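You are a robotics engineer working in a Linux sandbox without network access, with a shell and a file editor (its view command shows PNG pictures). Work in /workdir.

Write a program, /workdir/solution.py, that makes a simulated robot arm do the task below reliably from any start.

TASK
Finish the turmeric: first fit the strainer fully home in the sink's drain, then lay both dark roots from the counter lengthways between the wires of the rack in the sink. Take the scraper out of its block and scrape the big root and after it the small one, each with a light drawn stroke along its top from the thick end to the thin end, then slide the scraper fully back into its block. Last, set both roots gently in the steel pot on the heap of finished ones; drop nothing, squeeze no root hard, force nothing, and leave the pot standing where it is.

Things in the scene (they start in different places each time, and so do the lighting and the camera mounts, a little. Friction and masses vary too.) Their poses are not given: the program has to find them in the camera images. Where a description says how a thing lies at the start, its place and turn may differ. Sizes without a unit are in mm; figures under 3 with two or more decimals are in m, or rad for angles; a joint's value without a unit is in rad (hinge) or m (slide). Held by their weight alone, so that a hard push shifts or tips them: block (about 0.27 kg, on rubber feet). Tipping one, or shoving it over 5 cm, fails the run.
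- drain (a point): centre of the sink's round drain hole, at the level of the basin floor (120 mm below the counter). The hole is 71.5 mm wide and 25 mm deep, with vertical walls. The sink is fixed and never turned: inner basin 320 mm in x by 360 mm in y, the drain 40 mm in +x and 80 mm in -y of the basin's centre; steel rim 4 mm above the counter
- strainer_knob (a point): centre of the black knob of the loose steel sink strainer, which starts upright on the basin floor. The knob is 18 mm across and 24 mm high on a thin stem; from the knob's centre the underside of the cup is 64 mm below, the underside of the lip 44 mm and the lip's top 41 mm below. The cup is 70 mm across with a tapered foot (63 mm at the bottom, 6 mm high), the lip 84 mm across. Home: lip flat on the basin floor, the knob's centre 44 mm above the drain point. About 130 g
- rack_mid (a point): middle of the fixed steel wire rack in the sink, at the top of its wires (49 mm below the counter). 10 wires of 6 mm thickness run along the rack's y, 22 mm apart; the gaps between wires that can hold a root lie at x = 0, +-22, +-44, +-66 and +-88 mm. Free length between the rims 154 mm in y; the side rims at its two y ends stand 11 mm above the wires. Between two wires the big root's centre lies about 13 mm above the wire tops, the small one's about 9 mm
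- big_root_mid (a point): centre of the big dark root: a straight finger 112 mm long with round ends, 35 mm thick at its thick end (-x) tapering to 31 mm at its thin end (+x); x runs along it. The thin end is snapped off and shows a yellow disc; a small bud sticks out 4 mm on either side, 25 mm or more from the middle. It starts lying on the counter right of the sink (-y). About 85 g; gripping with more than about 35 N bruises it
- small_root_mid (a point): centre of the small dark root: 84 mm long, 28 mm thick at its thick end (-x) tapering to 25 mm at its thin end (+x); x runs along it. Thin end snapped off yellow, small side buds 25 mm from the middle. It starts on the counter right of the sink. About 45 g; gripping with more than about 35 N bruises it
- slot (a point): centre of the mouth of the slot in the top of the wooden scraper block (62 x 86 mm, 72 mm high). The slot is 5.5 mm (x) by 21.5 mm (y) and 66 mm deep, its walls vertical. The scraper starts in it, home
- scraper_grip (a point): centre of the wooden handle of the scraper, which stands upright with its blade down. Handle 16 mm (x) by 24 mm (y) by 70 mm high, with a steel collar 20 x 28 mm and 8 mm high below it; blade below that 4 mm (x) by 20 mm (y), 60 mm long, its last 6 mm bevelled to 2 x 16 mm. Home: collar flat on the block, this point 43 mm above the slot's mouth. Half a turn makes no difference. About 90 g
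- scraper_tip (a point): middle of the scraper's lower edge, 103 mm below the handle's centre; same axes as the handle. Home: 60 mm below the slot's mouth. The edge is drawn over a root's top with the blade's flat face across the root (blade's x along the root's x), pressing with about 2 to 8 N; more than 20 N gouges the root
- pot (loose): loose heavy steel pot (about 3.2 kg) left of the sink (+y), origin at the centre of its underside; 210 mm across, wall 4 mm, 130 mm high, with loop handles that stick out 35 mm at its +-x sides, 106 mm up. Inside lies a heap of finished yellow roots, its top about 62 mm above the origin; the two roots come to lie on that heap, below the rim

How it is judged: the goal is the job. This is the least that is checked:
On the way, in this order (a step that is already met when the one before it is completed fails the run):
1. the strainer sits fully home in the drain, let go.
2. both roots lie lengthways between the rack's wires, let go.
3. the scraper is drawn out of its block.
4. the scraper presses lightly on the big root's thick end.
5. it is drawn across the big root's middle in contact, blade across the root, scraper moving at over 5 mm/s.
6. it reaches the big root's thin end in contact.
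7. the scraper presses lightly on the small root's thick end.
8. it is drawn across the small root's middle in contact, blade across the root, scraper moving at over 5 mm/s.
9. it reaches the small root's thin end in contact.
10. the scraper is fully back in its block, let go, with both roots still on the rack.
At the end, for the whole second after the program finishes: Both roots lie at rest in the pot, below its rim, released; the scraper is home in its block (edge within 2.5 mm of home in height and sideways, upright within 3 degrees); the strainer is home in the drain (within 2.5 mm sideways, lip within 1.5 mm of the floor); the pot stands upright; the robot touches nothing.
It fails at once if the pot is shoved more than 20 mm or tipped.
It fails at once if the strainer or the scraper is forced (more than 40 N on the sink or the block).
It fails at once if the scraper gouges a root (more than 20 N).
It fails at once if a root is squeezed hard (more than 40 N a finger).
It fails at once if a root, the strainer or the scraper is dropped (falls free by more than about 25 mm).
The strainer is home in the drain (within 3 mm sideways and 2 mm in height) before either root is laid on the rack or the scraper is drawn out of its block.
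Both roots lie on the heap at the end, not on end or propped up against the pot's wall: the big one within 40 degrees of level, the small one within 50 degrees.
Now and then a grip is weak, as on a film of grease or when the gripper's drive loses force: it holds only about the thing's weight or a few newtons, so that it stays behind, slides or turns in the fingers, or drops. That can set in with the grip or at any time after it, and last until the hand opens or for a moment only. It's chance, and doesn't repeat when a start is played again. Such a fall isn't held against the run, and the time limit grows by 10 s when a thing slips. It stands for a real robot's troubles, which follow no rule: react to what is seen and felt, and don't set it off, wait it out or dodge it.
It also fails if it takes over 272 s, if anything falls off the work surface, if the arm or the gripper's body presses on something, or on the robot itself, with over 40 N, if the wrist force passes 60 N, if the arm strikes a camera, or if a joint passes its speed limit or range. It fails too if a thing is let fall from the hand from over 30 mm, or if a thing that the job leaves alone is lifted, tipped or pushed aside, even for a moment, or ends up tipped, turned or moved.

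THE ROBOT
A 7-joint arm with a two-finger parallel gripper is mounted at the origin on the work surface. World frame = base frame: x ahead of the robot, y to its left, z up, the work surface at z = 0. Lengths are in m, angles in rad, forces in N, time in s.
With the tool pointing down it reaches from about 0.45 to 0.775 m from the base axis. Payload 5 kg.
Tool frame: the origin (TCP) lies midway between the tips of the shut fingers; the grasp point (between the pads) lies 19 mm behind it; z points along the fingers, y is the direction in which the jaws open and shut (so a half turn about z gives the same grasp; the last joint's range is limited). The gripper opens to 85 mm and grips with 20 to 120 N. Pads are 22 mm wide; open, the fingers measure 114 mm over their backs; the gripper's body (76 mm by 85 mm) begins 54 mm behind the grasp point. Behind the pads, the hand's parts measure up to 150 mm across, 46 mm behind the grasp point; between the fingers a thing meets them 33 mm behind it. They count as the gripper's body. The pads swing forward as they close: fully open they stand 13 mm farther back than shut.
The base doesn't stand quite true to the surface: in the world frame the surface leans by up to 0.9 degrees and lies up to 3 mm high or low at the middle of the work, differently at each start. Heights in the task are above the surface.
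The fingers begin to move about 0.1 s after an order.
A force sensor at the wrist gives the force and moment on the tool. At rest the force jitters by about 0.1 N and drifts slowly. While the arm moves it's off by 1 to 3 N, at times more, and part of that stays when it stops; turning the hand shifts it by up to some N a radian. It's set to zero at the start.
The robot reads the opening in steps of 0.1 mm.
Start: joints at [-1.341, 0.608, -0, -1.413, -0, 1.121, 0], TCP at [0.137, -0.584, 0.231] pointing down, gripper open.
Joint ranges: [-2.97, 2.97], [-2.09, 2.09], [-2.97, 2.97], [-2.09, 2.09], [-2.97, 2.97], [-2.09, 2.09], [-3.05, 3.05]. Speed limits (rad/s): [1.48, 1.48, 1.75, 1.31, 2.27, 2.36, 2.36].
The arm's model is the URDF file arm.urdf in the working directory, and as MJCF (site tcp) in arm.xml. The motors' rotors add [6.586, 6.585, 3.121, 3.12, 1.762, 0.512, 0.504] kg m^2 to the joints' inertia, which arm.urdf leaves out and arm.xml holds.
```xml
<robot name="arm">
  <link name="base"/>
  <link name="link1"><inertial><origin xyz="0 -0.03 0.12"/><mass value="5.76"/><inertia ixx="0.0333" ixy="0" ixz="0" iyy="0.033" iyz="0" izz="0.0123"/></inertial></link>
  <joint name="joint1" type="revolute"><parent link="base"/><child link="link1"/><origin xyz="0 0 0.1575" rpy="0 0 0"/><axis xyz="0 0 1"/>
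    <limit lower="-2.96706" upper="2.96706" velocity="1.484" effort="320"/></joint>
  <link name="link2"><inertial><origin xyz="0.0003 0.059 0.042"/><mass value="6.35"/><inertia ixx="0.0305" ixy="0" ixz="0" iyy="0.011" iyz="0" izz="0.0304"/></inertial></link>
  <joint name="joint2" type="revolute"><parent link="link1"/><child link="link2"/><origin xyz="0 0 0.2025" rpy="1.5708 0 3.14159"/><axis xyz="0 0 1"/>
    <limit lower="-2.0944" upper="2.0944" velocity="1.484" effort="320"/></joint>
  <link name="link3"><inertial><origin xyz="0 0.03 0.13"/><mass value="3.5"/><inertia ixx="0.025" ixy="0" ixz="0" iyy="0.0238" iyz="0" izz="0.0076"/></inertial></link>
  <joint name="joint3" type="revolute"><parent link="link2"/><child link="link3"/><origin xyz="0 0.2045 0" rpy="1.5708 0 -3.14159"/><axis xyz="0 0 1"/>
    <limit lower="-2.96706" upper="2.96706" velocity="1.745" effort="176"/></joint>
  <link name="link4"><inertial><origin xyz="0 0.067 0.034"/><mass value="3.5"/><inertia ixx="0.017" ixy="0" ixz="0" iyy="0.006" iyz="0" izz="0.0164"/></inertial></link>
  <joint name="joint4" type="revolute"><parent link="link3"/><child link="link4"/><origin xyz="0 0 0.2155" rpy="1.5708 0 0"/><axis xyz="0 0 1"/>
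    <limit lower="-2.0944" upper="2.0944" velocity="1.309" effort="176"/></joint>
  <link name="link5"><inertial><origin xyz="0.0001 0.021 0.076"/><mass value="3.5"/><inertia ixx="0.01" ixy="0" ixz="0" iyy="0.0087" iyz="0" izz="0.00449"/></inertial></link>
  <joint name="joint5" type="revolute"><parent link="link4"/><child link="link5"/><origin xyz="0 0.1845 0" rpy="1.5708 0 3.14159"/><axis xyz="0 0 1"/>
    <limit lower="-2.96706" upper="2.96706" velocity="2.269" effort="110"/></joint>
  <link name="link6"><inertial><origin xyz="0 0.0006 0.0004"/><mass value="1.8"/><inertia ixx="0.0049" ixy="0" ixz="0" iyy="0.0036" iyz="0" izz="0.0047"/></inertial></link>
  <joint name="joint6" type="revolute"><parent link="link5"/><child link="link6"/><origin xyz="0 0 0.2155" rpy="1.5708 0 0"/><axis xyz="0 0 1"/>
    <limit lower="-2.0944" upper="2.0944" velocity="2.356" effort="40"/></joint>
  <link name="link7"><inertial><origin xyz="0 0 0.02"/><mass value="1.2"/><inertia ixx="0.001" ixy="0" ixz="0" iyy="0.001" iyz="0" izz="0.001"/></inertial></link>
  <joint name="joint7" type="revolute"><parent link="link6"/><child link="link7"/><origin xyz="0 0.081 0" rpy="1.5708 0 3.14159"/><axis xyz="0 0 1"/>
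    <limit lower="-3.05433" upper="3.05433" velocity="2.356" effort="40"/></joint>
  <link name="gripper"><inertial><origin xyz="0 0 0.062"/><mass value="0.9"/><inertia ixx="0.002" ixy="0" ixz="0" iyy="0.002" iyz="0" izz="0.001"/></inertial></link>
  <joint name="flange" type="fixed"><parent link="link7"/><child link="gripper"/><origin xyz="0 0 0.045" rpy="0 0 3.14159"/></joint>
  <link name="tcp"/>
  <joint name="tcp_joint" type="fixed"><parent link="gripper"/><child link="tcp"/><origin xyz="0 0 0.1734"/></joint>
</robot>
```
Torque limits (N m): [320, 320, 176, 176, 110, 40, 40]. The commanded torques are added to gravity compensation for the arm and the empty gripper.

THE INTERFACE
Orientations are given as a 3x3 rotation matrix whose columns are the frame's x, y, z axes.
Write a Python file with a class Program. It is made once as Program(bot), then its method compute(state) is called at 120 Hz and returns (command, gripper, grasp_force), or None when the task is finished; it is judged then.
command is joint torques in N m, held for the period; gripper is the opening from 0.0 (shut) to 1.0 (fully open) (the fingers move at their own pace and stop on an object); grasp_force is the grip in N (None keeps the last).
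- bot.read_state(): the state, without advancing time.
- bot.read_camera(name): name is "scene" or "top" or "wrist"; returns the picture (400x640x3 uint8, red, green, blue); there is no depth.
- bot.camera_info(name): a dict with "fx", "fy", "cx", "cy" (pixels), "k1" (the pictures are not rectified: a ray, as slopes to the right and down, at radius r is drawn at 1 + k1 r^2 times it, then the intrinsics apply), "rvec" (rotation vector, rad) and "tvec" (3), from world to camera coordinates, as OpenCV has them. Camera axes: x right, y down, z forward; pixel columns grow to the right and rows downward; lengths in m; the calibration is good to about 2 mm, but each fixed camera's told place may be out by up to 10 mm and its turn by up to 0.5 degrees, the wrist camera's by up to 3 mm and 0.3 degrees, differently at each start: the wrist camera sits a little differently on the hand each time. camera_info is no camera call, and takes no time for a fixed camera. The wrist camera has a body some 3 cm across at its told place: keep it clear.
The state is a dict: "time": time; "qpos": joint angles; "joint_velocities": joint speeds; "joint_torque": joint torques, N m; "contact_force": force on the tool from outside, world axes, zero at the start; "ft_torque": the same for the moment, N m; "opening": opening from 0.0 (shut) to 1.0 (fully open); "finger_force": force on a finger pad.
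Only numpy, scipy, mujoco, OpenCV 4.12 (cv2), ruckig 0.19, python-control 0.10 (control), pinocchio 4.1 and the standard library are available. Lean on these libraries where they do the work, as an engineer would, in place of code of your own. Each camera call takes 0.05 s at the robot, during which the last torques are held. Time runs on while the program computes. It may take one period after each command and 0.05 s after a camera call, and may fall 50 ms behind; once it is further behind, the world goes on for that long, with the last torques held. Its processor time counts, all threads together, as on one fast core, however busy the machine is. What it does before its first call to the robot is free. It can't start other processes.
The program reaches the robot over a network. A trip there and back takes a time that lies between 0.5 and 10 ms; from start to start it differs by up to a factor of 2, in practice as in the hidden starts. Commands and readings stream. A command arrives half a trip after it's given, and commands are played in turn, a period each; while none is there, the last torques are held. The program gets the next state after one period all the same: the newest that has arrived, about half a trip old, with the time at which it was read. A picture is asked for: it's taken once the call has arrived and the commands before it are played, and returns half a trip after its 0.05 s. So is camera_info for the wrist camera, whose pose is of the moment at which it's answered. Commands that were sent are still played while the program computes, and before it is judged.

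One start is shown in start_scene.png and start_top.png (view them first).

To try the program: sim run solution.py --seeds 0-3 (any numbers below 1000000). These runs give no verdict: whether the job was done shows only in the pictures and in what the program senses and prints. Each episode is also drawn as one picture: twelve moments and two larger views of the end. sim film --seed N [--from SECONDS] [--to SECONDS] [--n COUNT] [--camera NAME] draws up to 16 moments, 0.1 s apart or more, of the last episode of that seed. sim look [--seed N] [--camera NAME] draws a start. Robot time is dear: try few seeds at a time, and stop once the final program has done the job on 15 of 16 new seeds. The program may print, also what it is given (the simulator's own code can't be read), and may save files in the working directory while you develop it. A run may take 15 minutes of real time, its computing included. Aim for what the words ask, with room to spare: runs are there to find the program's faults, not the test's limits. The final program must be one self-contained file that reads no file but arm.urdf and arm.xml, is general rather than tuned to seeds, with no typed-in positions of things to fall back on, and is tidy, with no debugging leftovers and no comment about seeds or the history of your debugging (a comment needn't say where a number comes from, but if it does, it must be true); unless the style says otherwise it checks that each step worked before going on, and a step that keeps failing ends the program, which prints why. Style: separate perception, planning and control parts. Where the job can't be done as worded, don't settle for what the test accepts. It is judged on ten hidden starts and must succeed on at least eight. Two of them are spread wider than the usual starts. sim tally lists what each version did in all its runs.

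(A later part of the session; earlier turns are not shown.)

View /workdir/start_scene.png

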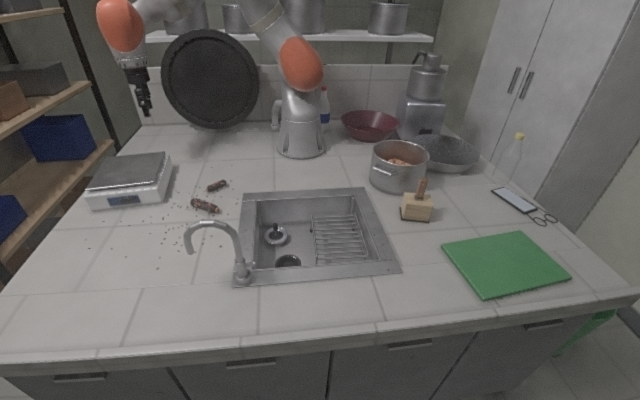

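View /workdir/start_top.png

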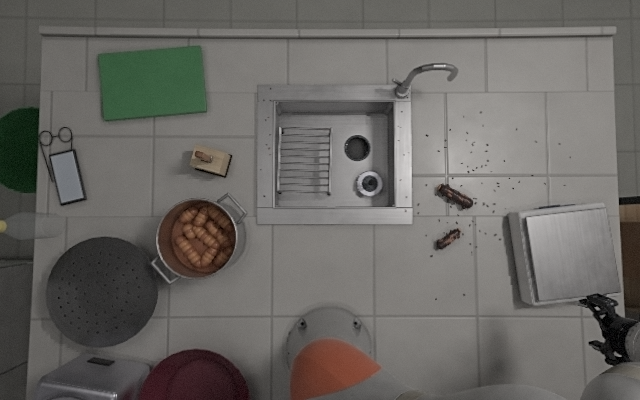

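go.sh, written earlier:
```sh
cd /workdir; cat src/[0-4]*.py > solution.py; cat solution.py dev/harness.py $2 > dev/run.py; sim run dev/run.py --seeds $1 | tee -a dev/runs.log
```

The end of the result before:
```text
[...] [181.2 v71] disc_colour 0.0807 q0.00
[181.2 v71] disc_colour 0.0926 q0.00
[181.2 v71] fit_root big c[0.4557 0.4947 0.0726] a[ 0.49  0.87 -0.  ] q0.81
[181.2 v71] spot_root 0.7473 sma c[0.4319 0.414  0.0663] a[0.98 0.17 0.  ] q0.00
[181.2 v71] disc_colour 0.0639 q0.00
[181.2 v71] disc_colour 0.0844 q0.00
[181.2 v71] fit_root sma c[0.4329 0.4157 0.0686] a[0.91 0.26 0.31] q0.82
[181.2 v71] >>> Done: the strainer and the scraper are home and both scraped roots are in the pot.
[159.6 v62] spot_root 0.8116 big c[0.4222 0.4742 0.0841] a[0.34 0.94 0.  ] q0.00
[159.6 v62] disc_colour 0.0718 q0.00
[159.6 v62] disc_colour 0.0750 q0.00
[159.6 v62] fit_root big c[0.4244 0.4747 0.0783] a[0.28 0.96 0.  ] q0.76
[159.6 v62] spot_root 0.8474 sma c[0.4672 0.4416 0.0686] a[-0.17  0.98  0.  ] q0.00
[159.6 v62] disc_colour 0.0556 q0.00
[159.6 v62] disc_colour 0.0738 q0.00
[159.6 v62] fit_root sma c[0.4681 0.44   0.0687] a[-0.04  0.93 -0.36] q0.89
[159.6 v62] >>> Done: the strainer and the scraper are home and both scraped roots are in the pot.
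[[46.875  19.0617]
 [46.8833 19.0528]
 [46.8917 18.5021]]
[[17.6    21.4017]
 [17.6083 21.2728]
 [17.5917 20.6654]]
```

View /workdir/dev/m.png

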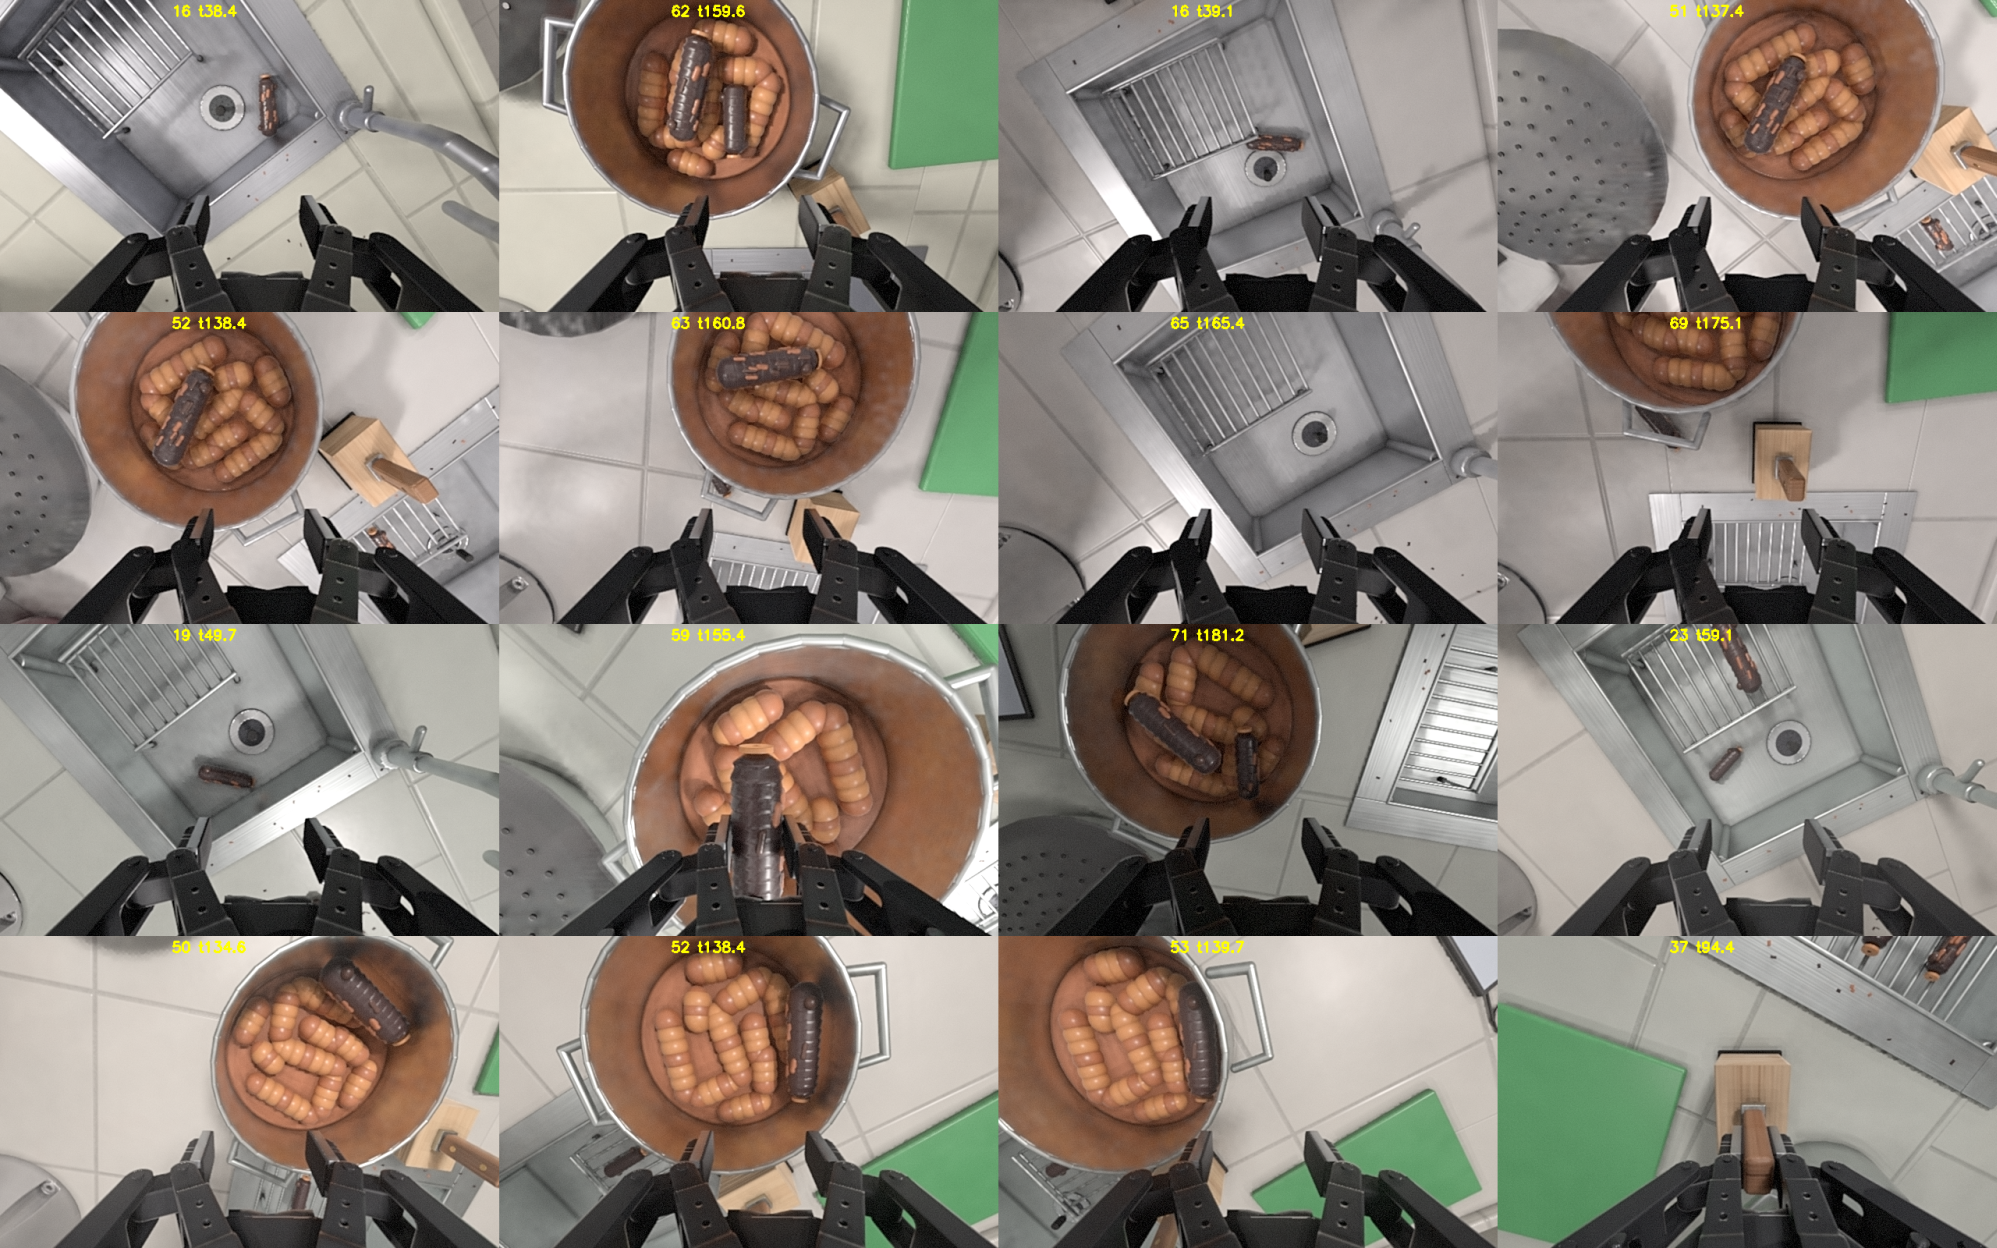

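```bash
cd /workdir; cat > dev/t5.py <<'E'
from lib import *
import lib,re,copy
_fo=fit_outlines;Q=[0,0]
def fo(m,*a,**k):
    x,q=_fo(m,*a,**k);Q[:]=q,m(x);return x,q
lib.fit_outlines=fo;o=[]
for f in sorted(glob.glob('dev/data/*.txt')):
    s=open(f).read();m=re.search(r'fit_pot \[(.*?)\]',s)
    if not m:continue
    pot=np.array(m[1].split(),float);L,V=load(os.path.basename(f)[:-4])
    done='Done' in s
    ii=[len(V)-1] if done else [52 if '7750' in f else 53]
    for i in ii:
        vs=V[i-1:i+1];oth=[]
        for R in (BIG_ROOT,SMALL_ROOT)[:1+done]:
            sc,r=spot_root(vs,R,pot-.058*UP,.1,oth,pot,'dull')
            try:r=fit_root(vs,r,'dull')
            except StepFailed:print('FAIL')
            mark(Q[1]);oth=[r];print(f[9:],i,'%.2f q%.2f'%(sc,Q[0]),r.centre-pot+.13*UP,r.axis.round(2))
        v=copy.copy(vs[1]);v.draw=cv2.cvtColor(np.uint8(v.dull*255),cv2.COLOR_GRAY2BGR);o+=[vs[1],v]
sheet(o[-36:],6,crop=(0,280,130,500),z=.88)
E
dev/py dev/t5.py
```

View /workdir/dev/m.png

```text
109.txt 53 0.74 q0.65 [-0.0181  0.0084  0.0726] [0.66 0.73 0.19]
109.txt 53 0.46 q0.41 [0.0235 0.0034 0.065 ] [ 0.07 -0.98  0.17]
1243.txt 57 0.74 q0.47 [-0.0169  0.0229  0.0759] [ 0.7   0.69 -0.17]
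FAIL
1243.txt 57 0.43 q0.32 [ 0.005 -0.028  0.072] [-0.87  0.5   0.  ]
3036.txt 71 0.82 q0.80 [-0.0136  0.0267  0.0733] [ 0.49  0.87 -0.  ]
3036.txt 71 0.72 q0.67 [-0.0348 -0.0526  0.0697] [0.94 0.26 0.24]
3871.txt 62 0.82 q0.79 [-0.0116  0.0164  0.0742] [ 0.28  0.96 -0.  ]
3871.txt 62 0.79 q0.85 [ 0.0322 -0.0172  0.0605] [-0.03  0.93 -0.38]
5066.txt 53 0.78 q0.65 [-0.0181  0.0253  0.0763] [ 0.58  0.82 -0.  ]
5066.txt 53 0.52 q0.47 [ 0.0067 -0.0135  0.0692] [ 0.73  0.68 -0.  ]
5205.txt 53 0.74 q0.57 [-0.0198  0.0208  0.0761] [ 0.65  0.76 -0.  ]
FAIL
5205.txt 53 0.47 q0.35 [ 0.017 -0.025  0.072] [0.5  0.87 0.  ]
5560.txt 59 0.78 q0.69 [-0.0191  0.0204  0.0734] [ 0.77  0.61 -0.16]
5560.txt 59 0.70 q0.77 [ 0.0179 -0.0207  0.0703] [ 0.61  0.79 -0.  ]
588.txt 70 0.71 q0.67 [-0.011   0.0155  0.0717] [0.46 0.89 0.  ]
588.txt 70 0.49 q0.41 [ 0.0308 -0.0308  0.0588] [ 0.24  0.95 -0.2 ]
FAIL
6229.txt 53 0.78 q0.20 [0.032 0.068 0.072] [-0.87  0.5   0.  ]
7750.txt 52 0.70 q0.42 [-0.0186  0.0172  0.0664] [ 0.92  0.34 -0.18]
```

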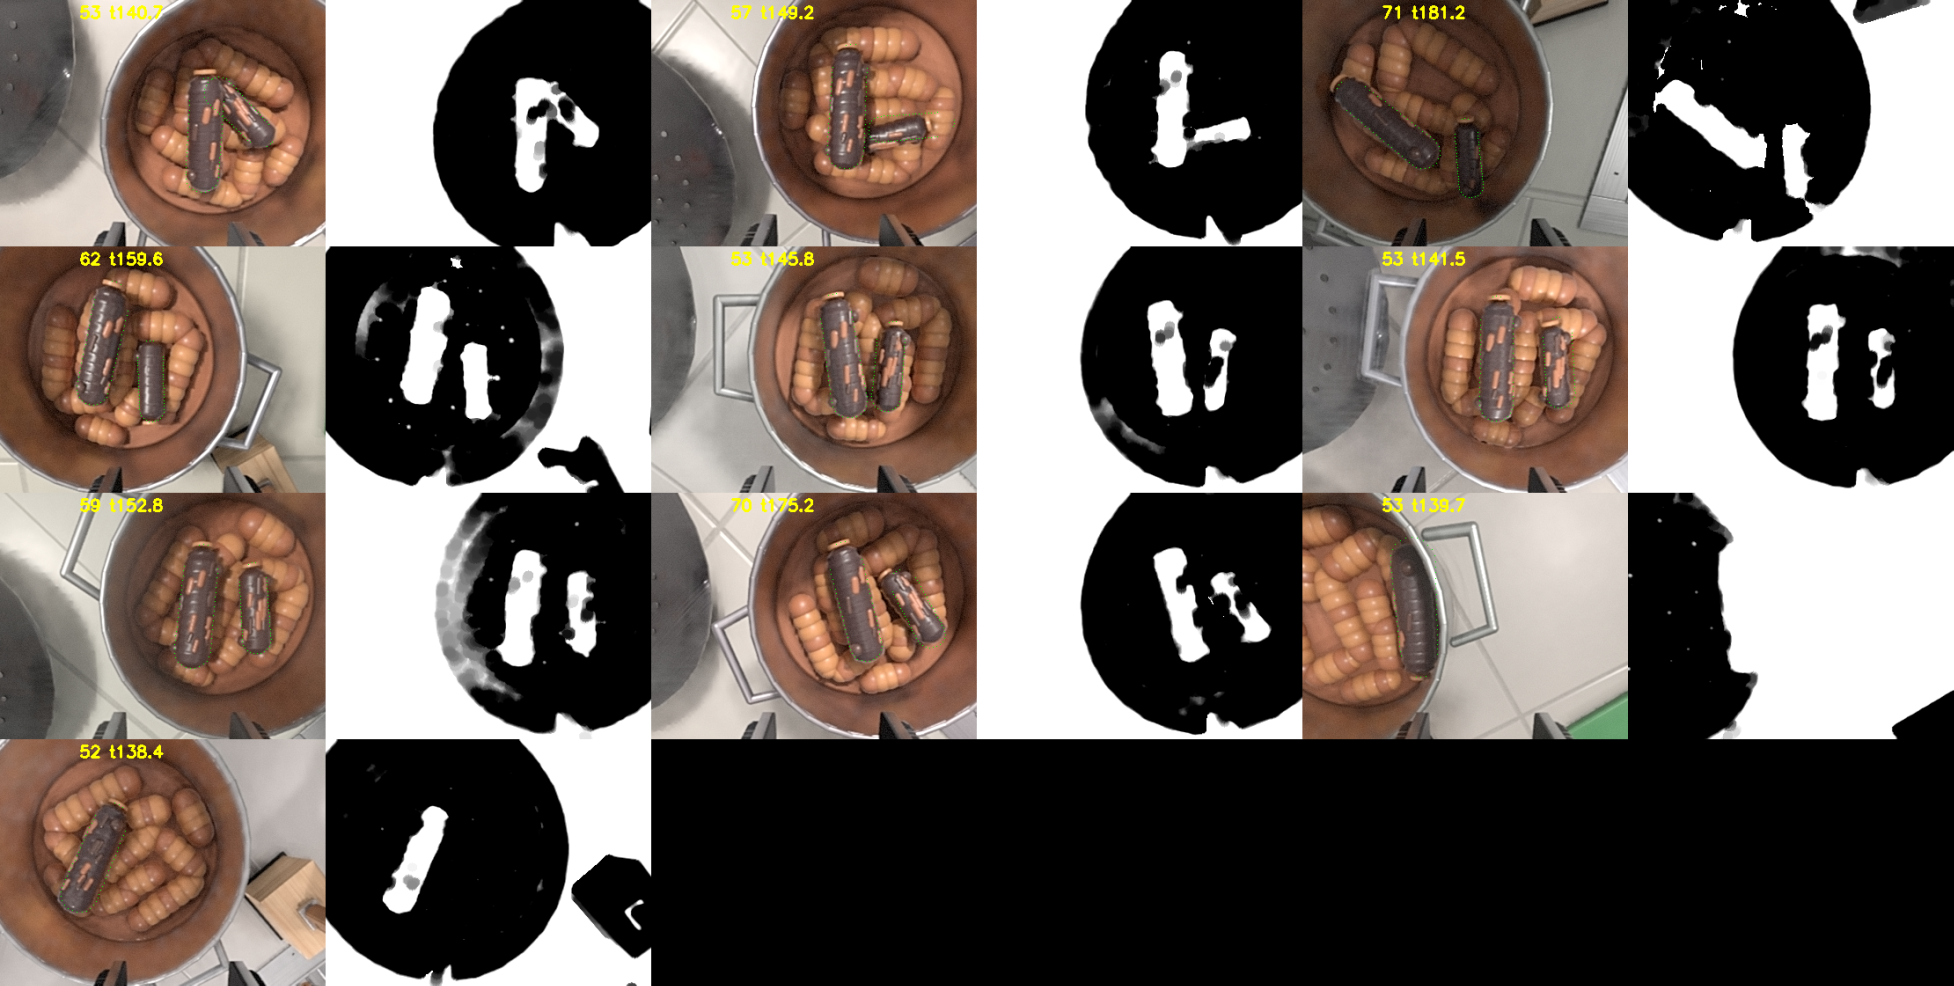

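```bash
cd /workdir; dev/py - <<'E'
from ed import *
sub(1,'''        dull = np.clip((0.035 - self.yellow) / 0.02, 0, 1)
''','''        glow = (self.red + self.yellow) * np.sqrt(self._sum)
        heap = np.float32(max(np.percentile(glow[::4, ::4], 90), 0.5))
        dull = np.clip((0.68 - glow / heap) / 0.24, 0, 1)
''')
sub(1,"(11, 11)","(13, 13)")
E
dev/py dev/t5.py; dev/py - <<'E'
from lib import *
L,V=load(3036);R=BIG_ROOT;h=HeldRoot(V[57],R.at(np.array([.002,0,-.012]),EX))
print(h.marks.std())
for i,c in((58,'warm'),(59,'dull')):
    m=V[i].at('yellow',V[i].tool.apply(h.skin));print(np.corrcoef(m,h.marks)[0,1],m.std(),h.update(V[i],c),h.slip)
E
```

View /workdir/dev/m.png

```text
109.txt 53 0.80 q0.82 [-0.0162  0.0102  0.0761] [0.65 0.76 0.  ]
109.txt 53 0.56 q0.55 [0.0246 0.0041 0.0664] [ 0.06 -0.97  0.24]
1243.txt 57 0.75 q0.55 [-0.0163  0.023   0.0781] [ 0.69  0.7  -0.17]
FAIL
1243.txt 57 0.47 q0.26 [ 0.005 -0.031  0.072] [-0.87  0.5   0.  ]
3036.txt 71 0.81 q0.66 [-0.0137  0.027   0.0734] [ 0.48  0.88 -0.  ]
3036.txt 71 0.73 q0.83 [-0.0367 -0.0523  0.0726] [0.94 0.25 0.24]
3871.txt 62 0.76 q0.60 [-0.0113  0.0153  0.0726] [ 0.27  0.96 -0.  ]
3871.txt 62 0.76 q0.85 [ 0.0316 -0.0152  0.0607] [-0.06  0.96 -0.26]
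5066.txt 53 0.79 q0.74 [-0.019   0.0243  0.0759] [ 0.57  0.81 -0.15]
5066.txt 53 0.56 q0.55 [ 0.0071 -0.0136  0.0692] [ 0.72  0.7  -0.  ]
5205.txt 53 0.78 q0.66 [-0.0191  0.0207  0.0798] [ 0.66  0.75 -0.  ]
5205.txt 53 0.53 q0.50 [ 0.018  -0.0228  0.0741] [0.48 0.8  0.36]
5560.txt 59 0.66 q0.58 [-0.0192  0.021   0.0724] [ 0.76  0.62 -0.18]
5560.txt 59 0.47 q0.39 [ 0.0203 -0.0232  0.0716] [0.63 0.75 0.18]
588.txt 70 0.77 q0.80 [-0.0126  0.0138  0.0702] [0.45 0.89 0.  ]
588.txt 70 0.56 q0.54 [ 0.0292 -0.0259  0.0579] [ 0.2   0.89 -0.42]
6229.txt 53 0.77 q0.36 [0.0317 0.0681 0.0759] [ 0.86 -0.51 -0.  ]
7750.txt 52 0.75 q0.66 [-0.0194  0.0182  0.0715] [ 0.9   0.33 -0.27]
0.010256826
0.9903733088363338 0.010614445 True 0.0
0.737681167503588 0.011571857 True 0.014057945497099288
```

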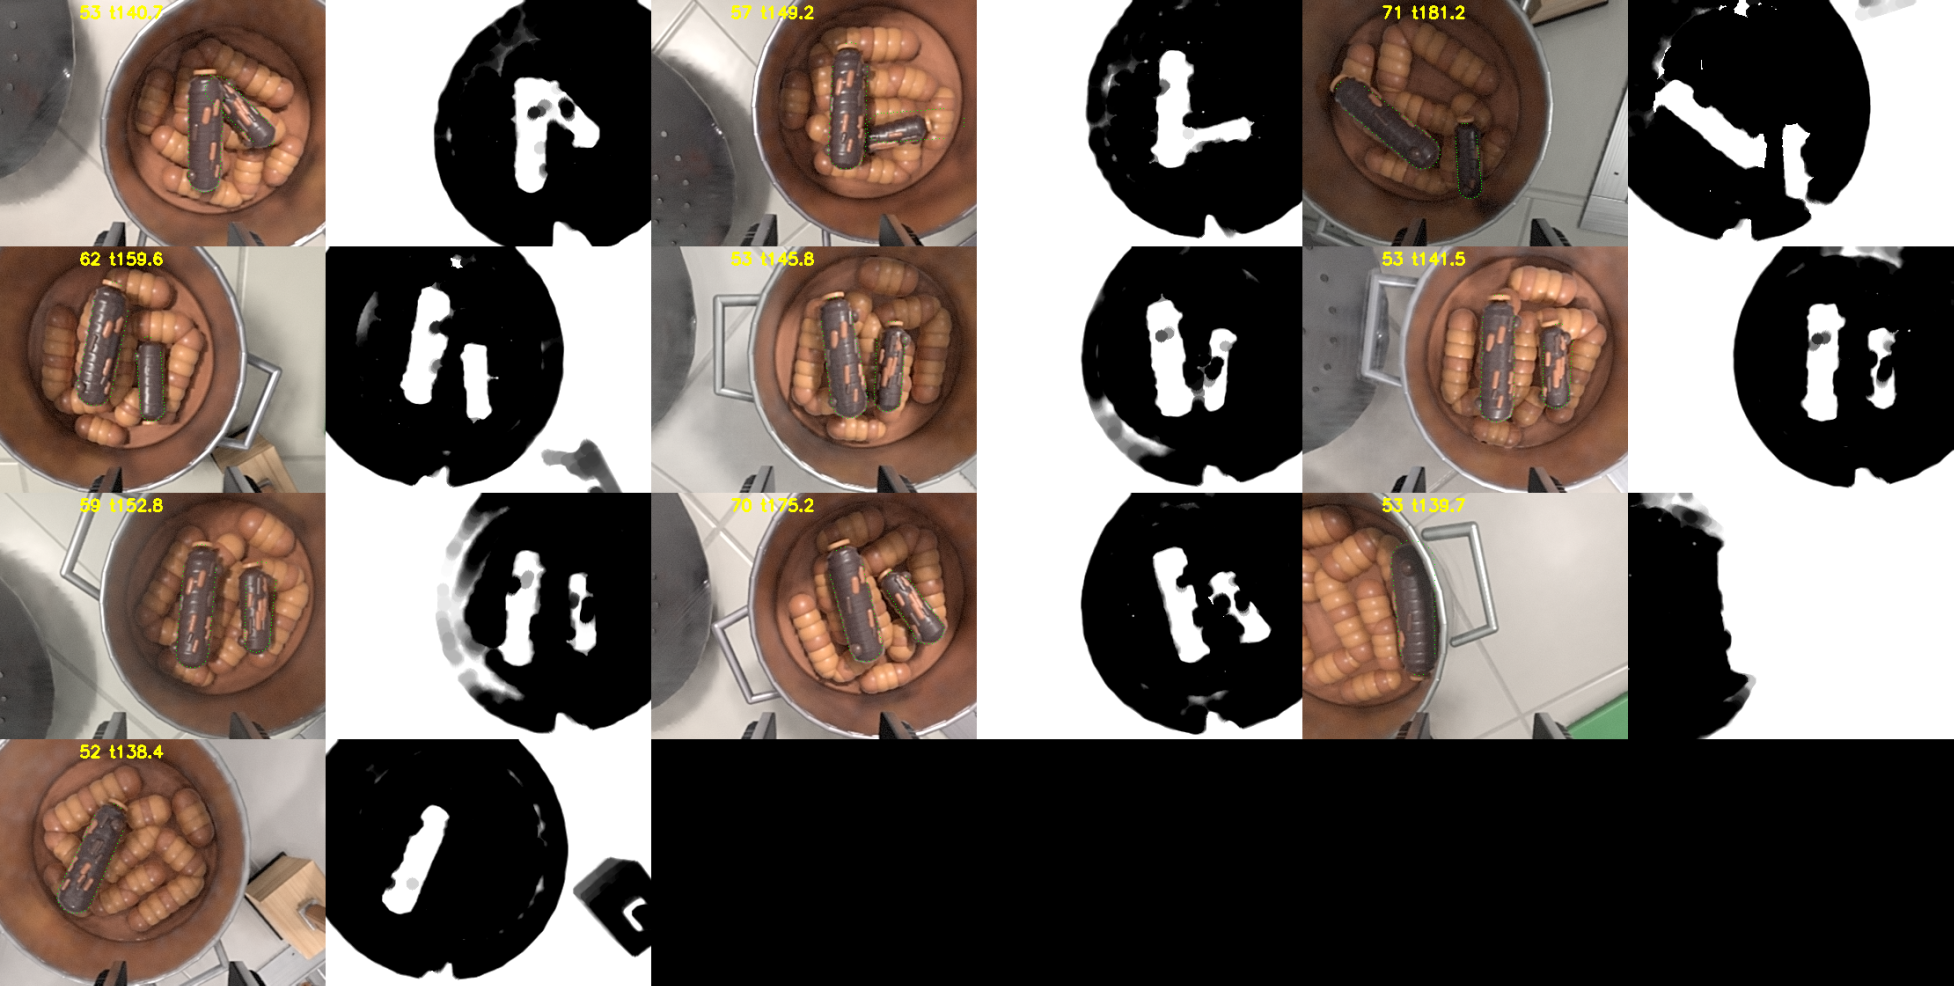

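```bash
cd /workdir; dev/py - <<'E'
from ed import *
sub(1,"* np.sqrt(self._sum)","* self._sum")
sub(1,"90), 0.5))","90), 10))")
sub(1,"(0.68 - glow / heap) / 0.24","(0.6 - glow / heap) / 0.24")
sub(1,"match(start) < 0.65","match(start) < 0.5")
block(3,"        if score < 0.4:\n            raise StepFailed(f\"the {name} is not where","        self.astray.remove",'''        if score < 0.33:
            raise StepFailed(f"the {name} is not where it was expected")
        found = fit_root(views, rough, channel)
        # On the heap a root's outline may be half hidden; its patch shows that it lies there.
        if found is None and not scene.in_pot(rough.centre):
            raise StepFailed(f"the {name} was not recognised")
        scene.roots[name] = found or rough
''')
block(1,"    if quality < 0.35:\n        raise StepFailed(f\"the {root.name}","def slipped",'''    if abs(found.axis[2]) < 0.14:   # a slight slope is within the noise of the fit
        found = found.at(found.centre, unit(found.axis * (1, 1, 0)))
    return found if quality > 0.45 else None


''')
sub(1,"from two views above it; the yellow","from two views above it, or None; the yellow")
sub(3,"abs(scene.roots[name].axis[2]) < np.sin(np.radians(33))","abs(scene.roots[name].axis[2]) < np.sin(STEEPEST[name])")
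sub(3,"LOOKING_OPENING = 0.06\n","STEEPEST = {BIG_ROOT.name: np.radians(35), SMALL_ROOT.name: np.radians(42)}   # on the heap\nLOOKING_OPENING = 0.06\n")
sub(3,"self.scene.drain[2], 0.012, threshold=1.5","self.scene.drain[2], 0.008, threshold=1.5")
sub(3,"arm.touch(0.022, 0.025,","arm.touch(0.022, 0.018,")
# fingers open only once the hand has risen
sub(3,'''    def travel(self, goal, load=(), headroom=0.025, without=None):
        """Rise as far as needed, cross over and come down; load is points in the tool frame."""
        arm = self.arm
        body = np.vstack([self.points(max(arm.opening, arm.finger_order)), *load])''','''    def travel(self, goal, opening=None, load=(), headroom=0.025, without=None):
        """Rise as far as needed, set the fingers, cross over and come down.

        load is points of the held thing in the tool frame.
        """
        arm = self.arm
        body = np.vstack([self.points(max(arm.opening, opening or 0)), *load])''')
sub(3,'''        if goal.p[2] < cruise - 0.003:''','''        if opening is not None:
            arm.finger_order = opening
        if goal.p[2] < cruise - 0.003:''')
sub(3,"self.travel(Pose(place, pointing_down(yaw)))","self.travel(Pose(place, pointing_down(yaw)), opening)")
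sub(3,"height, side=0.0):","height, side=0.0, opening=FULL_OPENING):")
sub(3,"        self.arm.finger_order = LOOKING_OPENING\n","")
sub(3,"yaw, height, side)\n","yaw, height, side, LOOKING_OPENING)\n");sub(3,"yaw, height, -side))","yaw, height, -side, LOOKING_OPENING))")
sub(3,"        arm.finger_order = FULL_OPENING\n","");sub(3,"        self.arm.finger_order = FULL_OPENING\n","")
sub(3,"        arm.finger_order = 0.0\n","");sub(3,"at_height(top + 0.008))","at_height(top + 0.008), opening=0.0)")
sub(3,"        arm.finger_order = opening\n        yield from self.hand.travel(grasp.shifted(-0.022 * grasp.R[:, 2]))","        yield from self.hand.travel(grasp.shifted(-0.022 * grasp.R[:, 2]), opening)")
sub(3,"[underside], 0.035, name)","load=[underside], headroom=0.035,\n                                    without=name)")
sub(3,"goal, [self.scraper.edge],","goal, load=[self.scraper.edge],")
E
dev/py dev/t5.py;  time bash dev/go.sh 14-21
```

```text
109.txt 53 0.75 q0.77 [-0.016   0.0105  0.0758] [0.65 0.76 0.  ]
109.txt 53 0.48 q0.64 [0.023  0.0037 0.0657] [ 0.1  -0.97  0.23]
1243.txt 57 0.70 q0.58 [-0.0168  0.0226  0.0755] [ 0.69  0.69 -0.2 ]
1243.txt 57 0.46 q0.46 [ 0.0022 -0.0302  0.0506] [ 0.8  -0.48 -0.37]
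3036.txt 71 0.78 q0.80 [-0.014   0.0264  0.0724] [0.5  0.87 0.  ]
3036.txt 71 0.74 q0.73 [-0.037  -0.0532  0.07  ] [0.94 0.24 0.24]
3871.txt 62 0.73 q0.67 [-0.0115  0.0158  0.0729] [0.28 0.96 0.  ]
3871.txt 62 0.74 q0.88 [ 0.0316 -0.0151  0.06  ] [-0.07  0.97 -0.23]
5066.txt 53 0.72 q0.66 [-0.0198  0.0241  0.0725] [0.6 0.8 0. ]
5066.txt 53 0.46 q0.49 [ 0.0066 -0.0135  0.0685] [ 0.73  0.69 -0.  ]
5205.txt 53 0.75 q0.63 [-0.0208  0.019   0.0796] [ 0.66  0.75 -0.  ]
5205.txt 53 0.44 q0.53 [ 0.019  -0.0203  0.0625] [ 0.49  0.85 -0.19]
5560.txt 59 0.59 q0.68 [-0.019   0.0206  0.0721] [ 0.76  0.61 -0.2 ]
seed 14: ran (143.9 s, 0.86 s of it while the program computed)
  peaks (forces smoothed over 0.04 s; joint_speed as a share of its limit): {'wrist_N': 7.13, 'joint_speed': 0.74}
  printed:
    [0.0 v-1] id 2574
    [142.4 v53] Done: the strainer and the scraper are home and both scraped roots are in the pot.
seed 15: ran (155.47 s, 0.79 s of it while the program computed)
  peaks (forces smoothed over 0.04 s; joint_speed as a share of its limit): {'wrist_N': 7.56, 'joint_speed': 0.7}
  printed:
    [0.0 v-1] id 3840
    [36.3 v14] Setback in laying the roots on the rack: the big root slid in the fingers.
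    [153.9 v57] Done: the strainer and the scraper are home and both scraped roots are in the pot.
seed 16: ran (143.17 s, 0.77 s of it while the program computed)
  peaks (forces smoothed over 0.04 s; joint_speed as a share of its limit): {'wrist_N': 7.63, 'joint_speed': 0.76}
  printed:
    [0.0 v-1] id 9664
    [37.8 v15] The big root has shifted in the fingers; allowing for that.
    [141.6 v53] Done: the strainer and the scraper are home and both scraped roots are in the pot.
seed 17: ran (143.89 s, 0.75 s of it while the program computed)
  peaks (forces smoothed over 0.04 s; joint_speed as a share of its limit): {'wrist_N': 7.81, 'joint_speed': 0.7}
  printed:
    [0.0 v-1] id 2297
    [142.4 v53] Done: the strainer and the scraper are home and both scraped roots are in the pot.
seed 18: ran (141.79 s, 0.78 s of it while the program computed)
  peaks (forces smoothed over 0.04 s; joint_speed as a share of its limit): {'wrist_N': 7.31, 'joint_speed': 0.7}
  printed:
    [0.0 v-1] id 509
    [116.2 v44] The big root has shifted in the fingers; allowing for that.
    [140.2 v53] Done: the strainer and the scraper are home and both scraped roots are in the pot.
seed 19: ran (147.42 s, 0.85 s of it while the program computed)
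  peaks (forces smoothed over 0.04 s; joint_speed as a share of its limit): {'wrist_N': 8.24, 'joint_speed': 0.76}
  printed:
    [0.0 v-1] id 5775
    [145.9 v53] Done: the strainer and the scraper are home and both scraped roots are in the pot.
seed 20: ran (142.39 s, 0.78 s of it while the program computed)
  peaks (forces smoothed over 0.04 s; joint_speed as a share of its limit): {'wrist_N': 7.58, 'joint_speed': 0.7}
  printed:
    [0.0 v-1] id 1798
    [140.8 v53] Done: the strainer and the scraper are home and both scraped roots are in the pot.
seed 21: ran (151.58 s, 0.77 s of it while the program computed)
  peaks (forces smoothed over 0.04 s; joint_speed as a share of its limit): {'wrist_N': 7.51, 'joint_speed': 0.75}
  printed:
    [0.0 v-1] id 5490
    [65.8 v28] Setback in scraping the roots: the grip on the scraper is weak.
    [150.1 v59] Done: the strainer and the scraper are home and both scraped roots are in the pot.
seed 14 drawn, picture: /workdir/pics/film_28_14.png
seed 15 drawn, picture: /workdir/pics/film_28_15.png
seed 16 drawn, picture: /workdir/pics/film_28_16.png
seed 17 drawn, picture: /workdir/pics/film_28_17.png
seed 18 drawn, picture: /workdir/pics/film_28_18.png
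seed 19 drawn, picture: /workdir/pics/film_28_19.png
seed 20 drawn, picture: /workdir/pics/film_28_20.png
seed 21 drawn, picture: /workdir/pics/film_28_21.png
8 run
Traceback (most recent call last):
  File "/workdir/dev/t5.py", line 19, in <module>
    mark(Q[1]);oth=[r];print(f[9:],i,'%.2f q%.2f'%(sc,Q[0]),r.centre-pot+.13*UP,r.axis.round(2))
                                                            ^^^^^^^^
AttributeError: 'NoneType' object has no attribute 'centre'

real	7m24.436s
user	0m0.037s
sys	0m0.010s
```

```bash
cd /workdir; cat > dev/stat.py <<'E'
from lib import *
import re
o=[]
for i in sys.argv[1:]:
    s=open('dev/data/%s.txt'%i).read();L,V=load(i)
    g=lambda p:[float(x) for x in re.findall(p,s)]
    rootff=L[(L[:,10]>.022)&(L[:,10]<.04),11].max()
    pre,post=s.split('fit_pot') if 'fit_pot' in s else (s,'')
    print(i,'rootff %.0f'%rootff,'Fzmax %.0f'%L[:,9].max(),'stroke',re.findall(r'draw.*Fz (\S+)',s),'cal',g(r'calibrate.*q(\S+)'),'str',min(g(r'fit_strainer.*q(\S+)')),'blk',min(g(r'fit_block.*q(\S+)')),'rise',re.findall(r'rise (\S+ q\S+)',s),'pot',g(r'fit_pot.*q(\S+)'))
    print('    spot',np.round(g(r'spot_root (\S+)'),2),'q',g(r'fit_root.*q(\S+)'))
    d=np.array(re.findall(r'disc_colour (\S+)',pre),float).reshape(-1,2);print('    disc',np.sort(d,1).round(3).tolist(),'down',re.findall(r'slide_down.* (\S+?) *\] Fz',s),'touch',re.findall(r'touch True.* (\S+?) *\] Fz',s))
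    print('    ',re.findall(r'fit_root.*(a\[.*\]|None)',s)[-2:],re.findall(r'heldroot.*(c\[.*slip 0.0(?:0[3-9]|[1-9]).*)',s))
    k=int(re.findall(r'v(\d+)\] scraper_rise',s)[-1]);o+=[V[k+3] if k+3<len(V) else V[k],V[k],V[-1]]
sheet(o,6,crop=(0,330,130,500),z=.88)
E
dev/py dev/stat.py 2574 3840 9664 2297 509 5775 1798 5490
```

View /workdir/dev/m.png

```text
2574 rootff 25 Fzmax 10 stroke ['2.9..6.6', '2.8..6.7'] cal [0.98] str 0.79 blk 0.78 rise ['-0.0031 q0.81', '-0.0076 q0.62'] pot [1.0]
    spot [0.89 0.93 0.84 0.9  0.85 0.89 0.88 0.89 0.54 0.83 0.55 0.34] q [0.78, 0.85, 0.81, 0.79, 0.88, 0.84, 0.41, 0.81, 0.71, 0.4]
    disc [[0.001, 0.038], [0.009, 0.075], [0.001, 0.037], [0.008, 0.074], [0.006, 0.05]] down ['-0.0276', '-0.0073', '-0.0088', '-0.0681', '-0.0144', '-0.0144'] touch ['-0.0097', '-0.0088', '-0.0052']
     ['a[0.84 0.54 0.  ]', 'None'] []
3840 rootff 27 Fzmax 10 stroke ['2.8..6.3', '3.1..6.1'] cal [0.98] str 0.78 blk 0.82 rise ['-0.0018 q0.82', '-0.0018 q0.72'] pot [1.0]
    spot [0.69 0.73 0.8  0.85 0.86 0.81 0.88 0.86 0.86 0.68 0.84 0.67 0.4 ] q [0.76, 0.84, 0.89, 0.84, 0.82, 0.87, 0.88, 0.41, 0.85, 0.48, 0.44]
    disc [[0.002, 0.041], [0.001, 0.048], [0.004, 0.068], [0.002, 0.035], [0.004, 0.07], [0.004, 0.051]] down ['-0.0277', '-0.005', '-0.0054', '-0.0682', '-0.0144', '-0.014'] touch ['-0.0115', '-0.0016', '-0.0086', '-0.0073']
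     ['a[0.68 0.74 0.  ]', 'None'] ['c[0.0004 0.     0.0009] a[0.99 0.   0.16] slip 0.0196']
9664 rootff 28 Fzmax 10 stroke ['2.9..6.5', '2.7..6.2'] cal [0.98] str 0.85 blk 0.85 rise ['-0.0041 q0.85', '-0.0048 q0.83'] pot [1.0]
    spot [0.89 0.92 0.84 0.89 0.77 0.91 0.89 0.87 0.67 0.88 0.68 0.52] q [0.87, 0.9, 0.88, 0.79, 0.84, 0.9, 0.54, 0.83, 0.58, 0.38]
    disc [[0.002, 0.05], [-0.001, 0.064], [0.001, 0.044], [-0.001, 0.053], [-0.001, 0.052]] down ['-0.0287', '-0.0148', '-0.0077', '-0.0682', '-0.0148', '-0.0134'] touch ['-0.0098', '-0.007', '-0.0063']
     ['a[ 0.87  0.43 -0.25]', 'None'] ['c[ 0.0022  0.     -0.0069] a[1.   0.   0.03] slip 0.0064']
2297 rootff 25 Fzmax 11 stroke ['2.9..6.3', '2.5..6.4'] cal [0.99] str 0.89 blk 0.79 rise ['-0.0047 q0.66', '-0.0050 q0.68'] pot [1.0]
    spot [0.79 0.89 0.84 0.91 0.88 0.93 0.8  0.92 0.74 0.83 0.75 0.57] q [0.84, 0.83, 0.77, 0.76, 0.82, 0.87, 0.71, 0.83, 0.78, 0.68]
    disc [[0.001, 0.09], [0.011, 0.088], [0.001, 0.056], [0.01, 0.096], [0.008, 0.063]] down ['-0.0282', '-0.0059', '-0.0065', '-0.0683', '-0.0129', '-0.017'] touch ['-0.0104', '-0.0061', '-0.006']
     ['a[0.78 0.63 0.  ]', 'a[ 0.38  0.9  -0.2 ]'] []
509 rootff 29 Fzmax 9 stroke ['2.8..6.4', '2.9..6.3'] cal [0.97] str 0.87 blk 0.77 rise ['-0.0039 q0.59', '-0.0049 q0.52'] pot [1.0]
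    spot [0.9  0.93 0.89 0.92 0.91 0.92 0.83 0.9  0.76 0.84 0.79 0.7 ] q [0.83, 0.88, 0.82, 0.81, 0.89, 0.9, 0.74, 0.84, 0.77, 0.59]
    disc [[-0.001, 0.058], [0.011, 0.08], [-0.0, 0.046], [0.011, 0.081], [0.009, 0.058]] down ['-0.028', '-0.0067', '-0.0089', '-0.0682', '-0.0198', '-0.0127'] touch ['-0.0099', '-0.0087', '-0.0079']
     ['a[0.66 0.73 0.18]', 'a[-0.73 -0.66 -0.14]'] ['c[ 0.002   0.     -0.0076] a[1.   0.   0.06] slip 0.0069']
5775 rootff 25 Fzmax 10 stroke ['2.8..6.6', '2.5..6.1'] cal [0.97] str 0.92 blk 0.81 rise ['-0.0005 q0.50', '-0.0026 q0.56'] pot [1.0]
    spot [0.89 0.9  0.86 0.88 0.85 0.92 0.89 0.88 0.77 0.86 0.74 0.54] q [0.84, 0.88, 0.88, 0.82, 0.82, 0.88, 0.7, 0.81, 0.65, 0.6]
    disc [[-0.0, 0.048], [0.0, 0.083], [0.003, 0.034], [0.0, 0.068], [0.0, 0.056]] down ['-0.0292', '-0.0082', '-0.009', '-0.0682', '-0.0145', '-0.0131'] touch ['-0.0094', '-0.0093', '-0.0074']
     ['a[ 0.71  0.7  -0.  ]', 'a[ 0.36  0.83 -0.42]'] []
1798 rootff 24 Fzmax 10 stroke ['2.6..6.4', '2.7..6.5'] cal [0.99] str 0.84 blk 0.87 rise ['-0.0037 q0.69', '-0.0043 q0.73'] pot [1.0]
    spot [0.42 0.62 0.87 0.88 0.83 0.89 0.8  0.88 0.72 0.8  0.72 0.42] q [0.84, 0.91, 0.86, 0.86, 0.86, 0.89, 0.7, 0.84, 0.76, 0.41]
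    disc [[-0.002, 0.05], [0.01, 0.077], [0.001, 0.035], [0.013, 0.084], [0.009, 0.064]] down ['-0.0277', '-0.0093', '-0.01', '-0.0681', '-0.0146', '-0.0129'] touch ['-0.0098', '-0.0065', '-0.0067']
     ['a[ 0.68  0.73 -0.  ]', 'None'] []
5490 rootff 24 Fzmax 9 stroke ['2.9..6.5', '2.7..6.2'] cal [0.98] str 0.91 blk 0.86 rise ['-0.0035 q0.75', '-0.0028 q0.81', '-0.0028 q0.81'] pot [1.0]
    spot [0.9  0.92 0.91 0.9  0.86 0.9  0.87 0.89 0.71 0.86 0.68 0.48] q [0.81, 0.76, 0.84, 0.71, 0.88, 0.87, 0.72, 0.79, 0.64, 0.61]
    disc [[0.003, 0.072], [0.008, 0.091], [0.004, 0.054], [0.007, 0.092], [0.008, 0.062]] down ['-0.0299', '-0.009', '-0.0077', '-0.0107', '-0.0683', '-0.0144', '-0.0133'] touch ['-0.0098', '-0.0064', '-0.006']
     ['a[ 0.71  0.7  -0.  ]', 'a[ 0.85 -0.07  0.52]'] []
```

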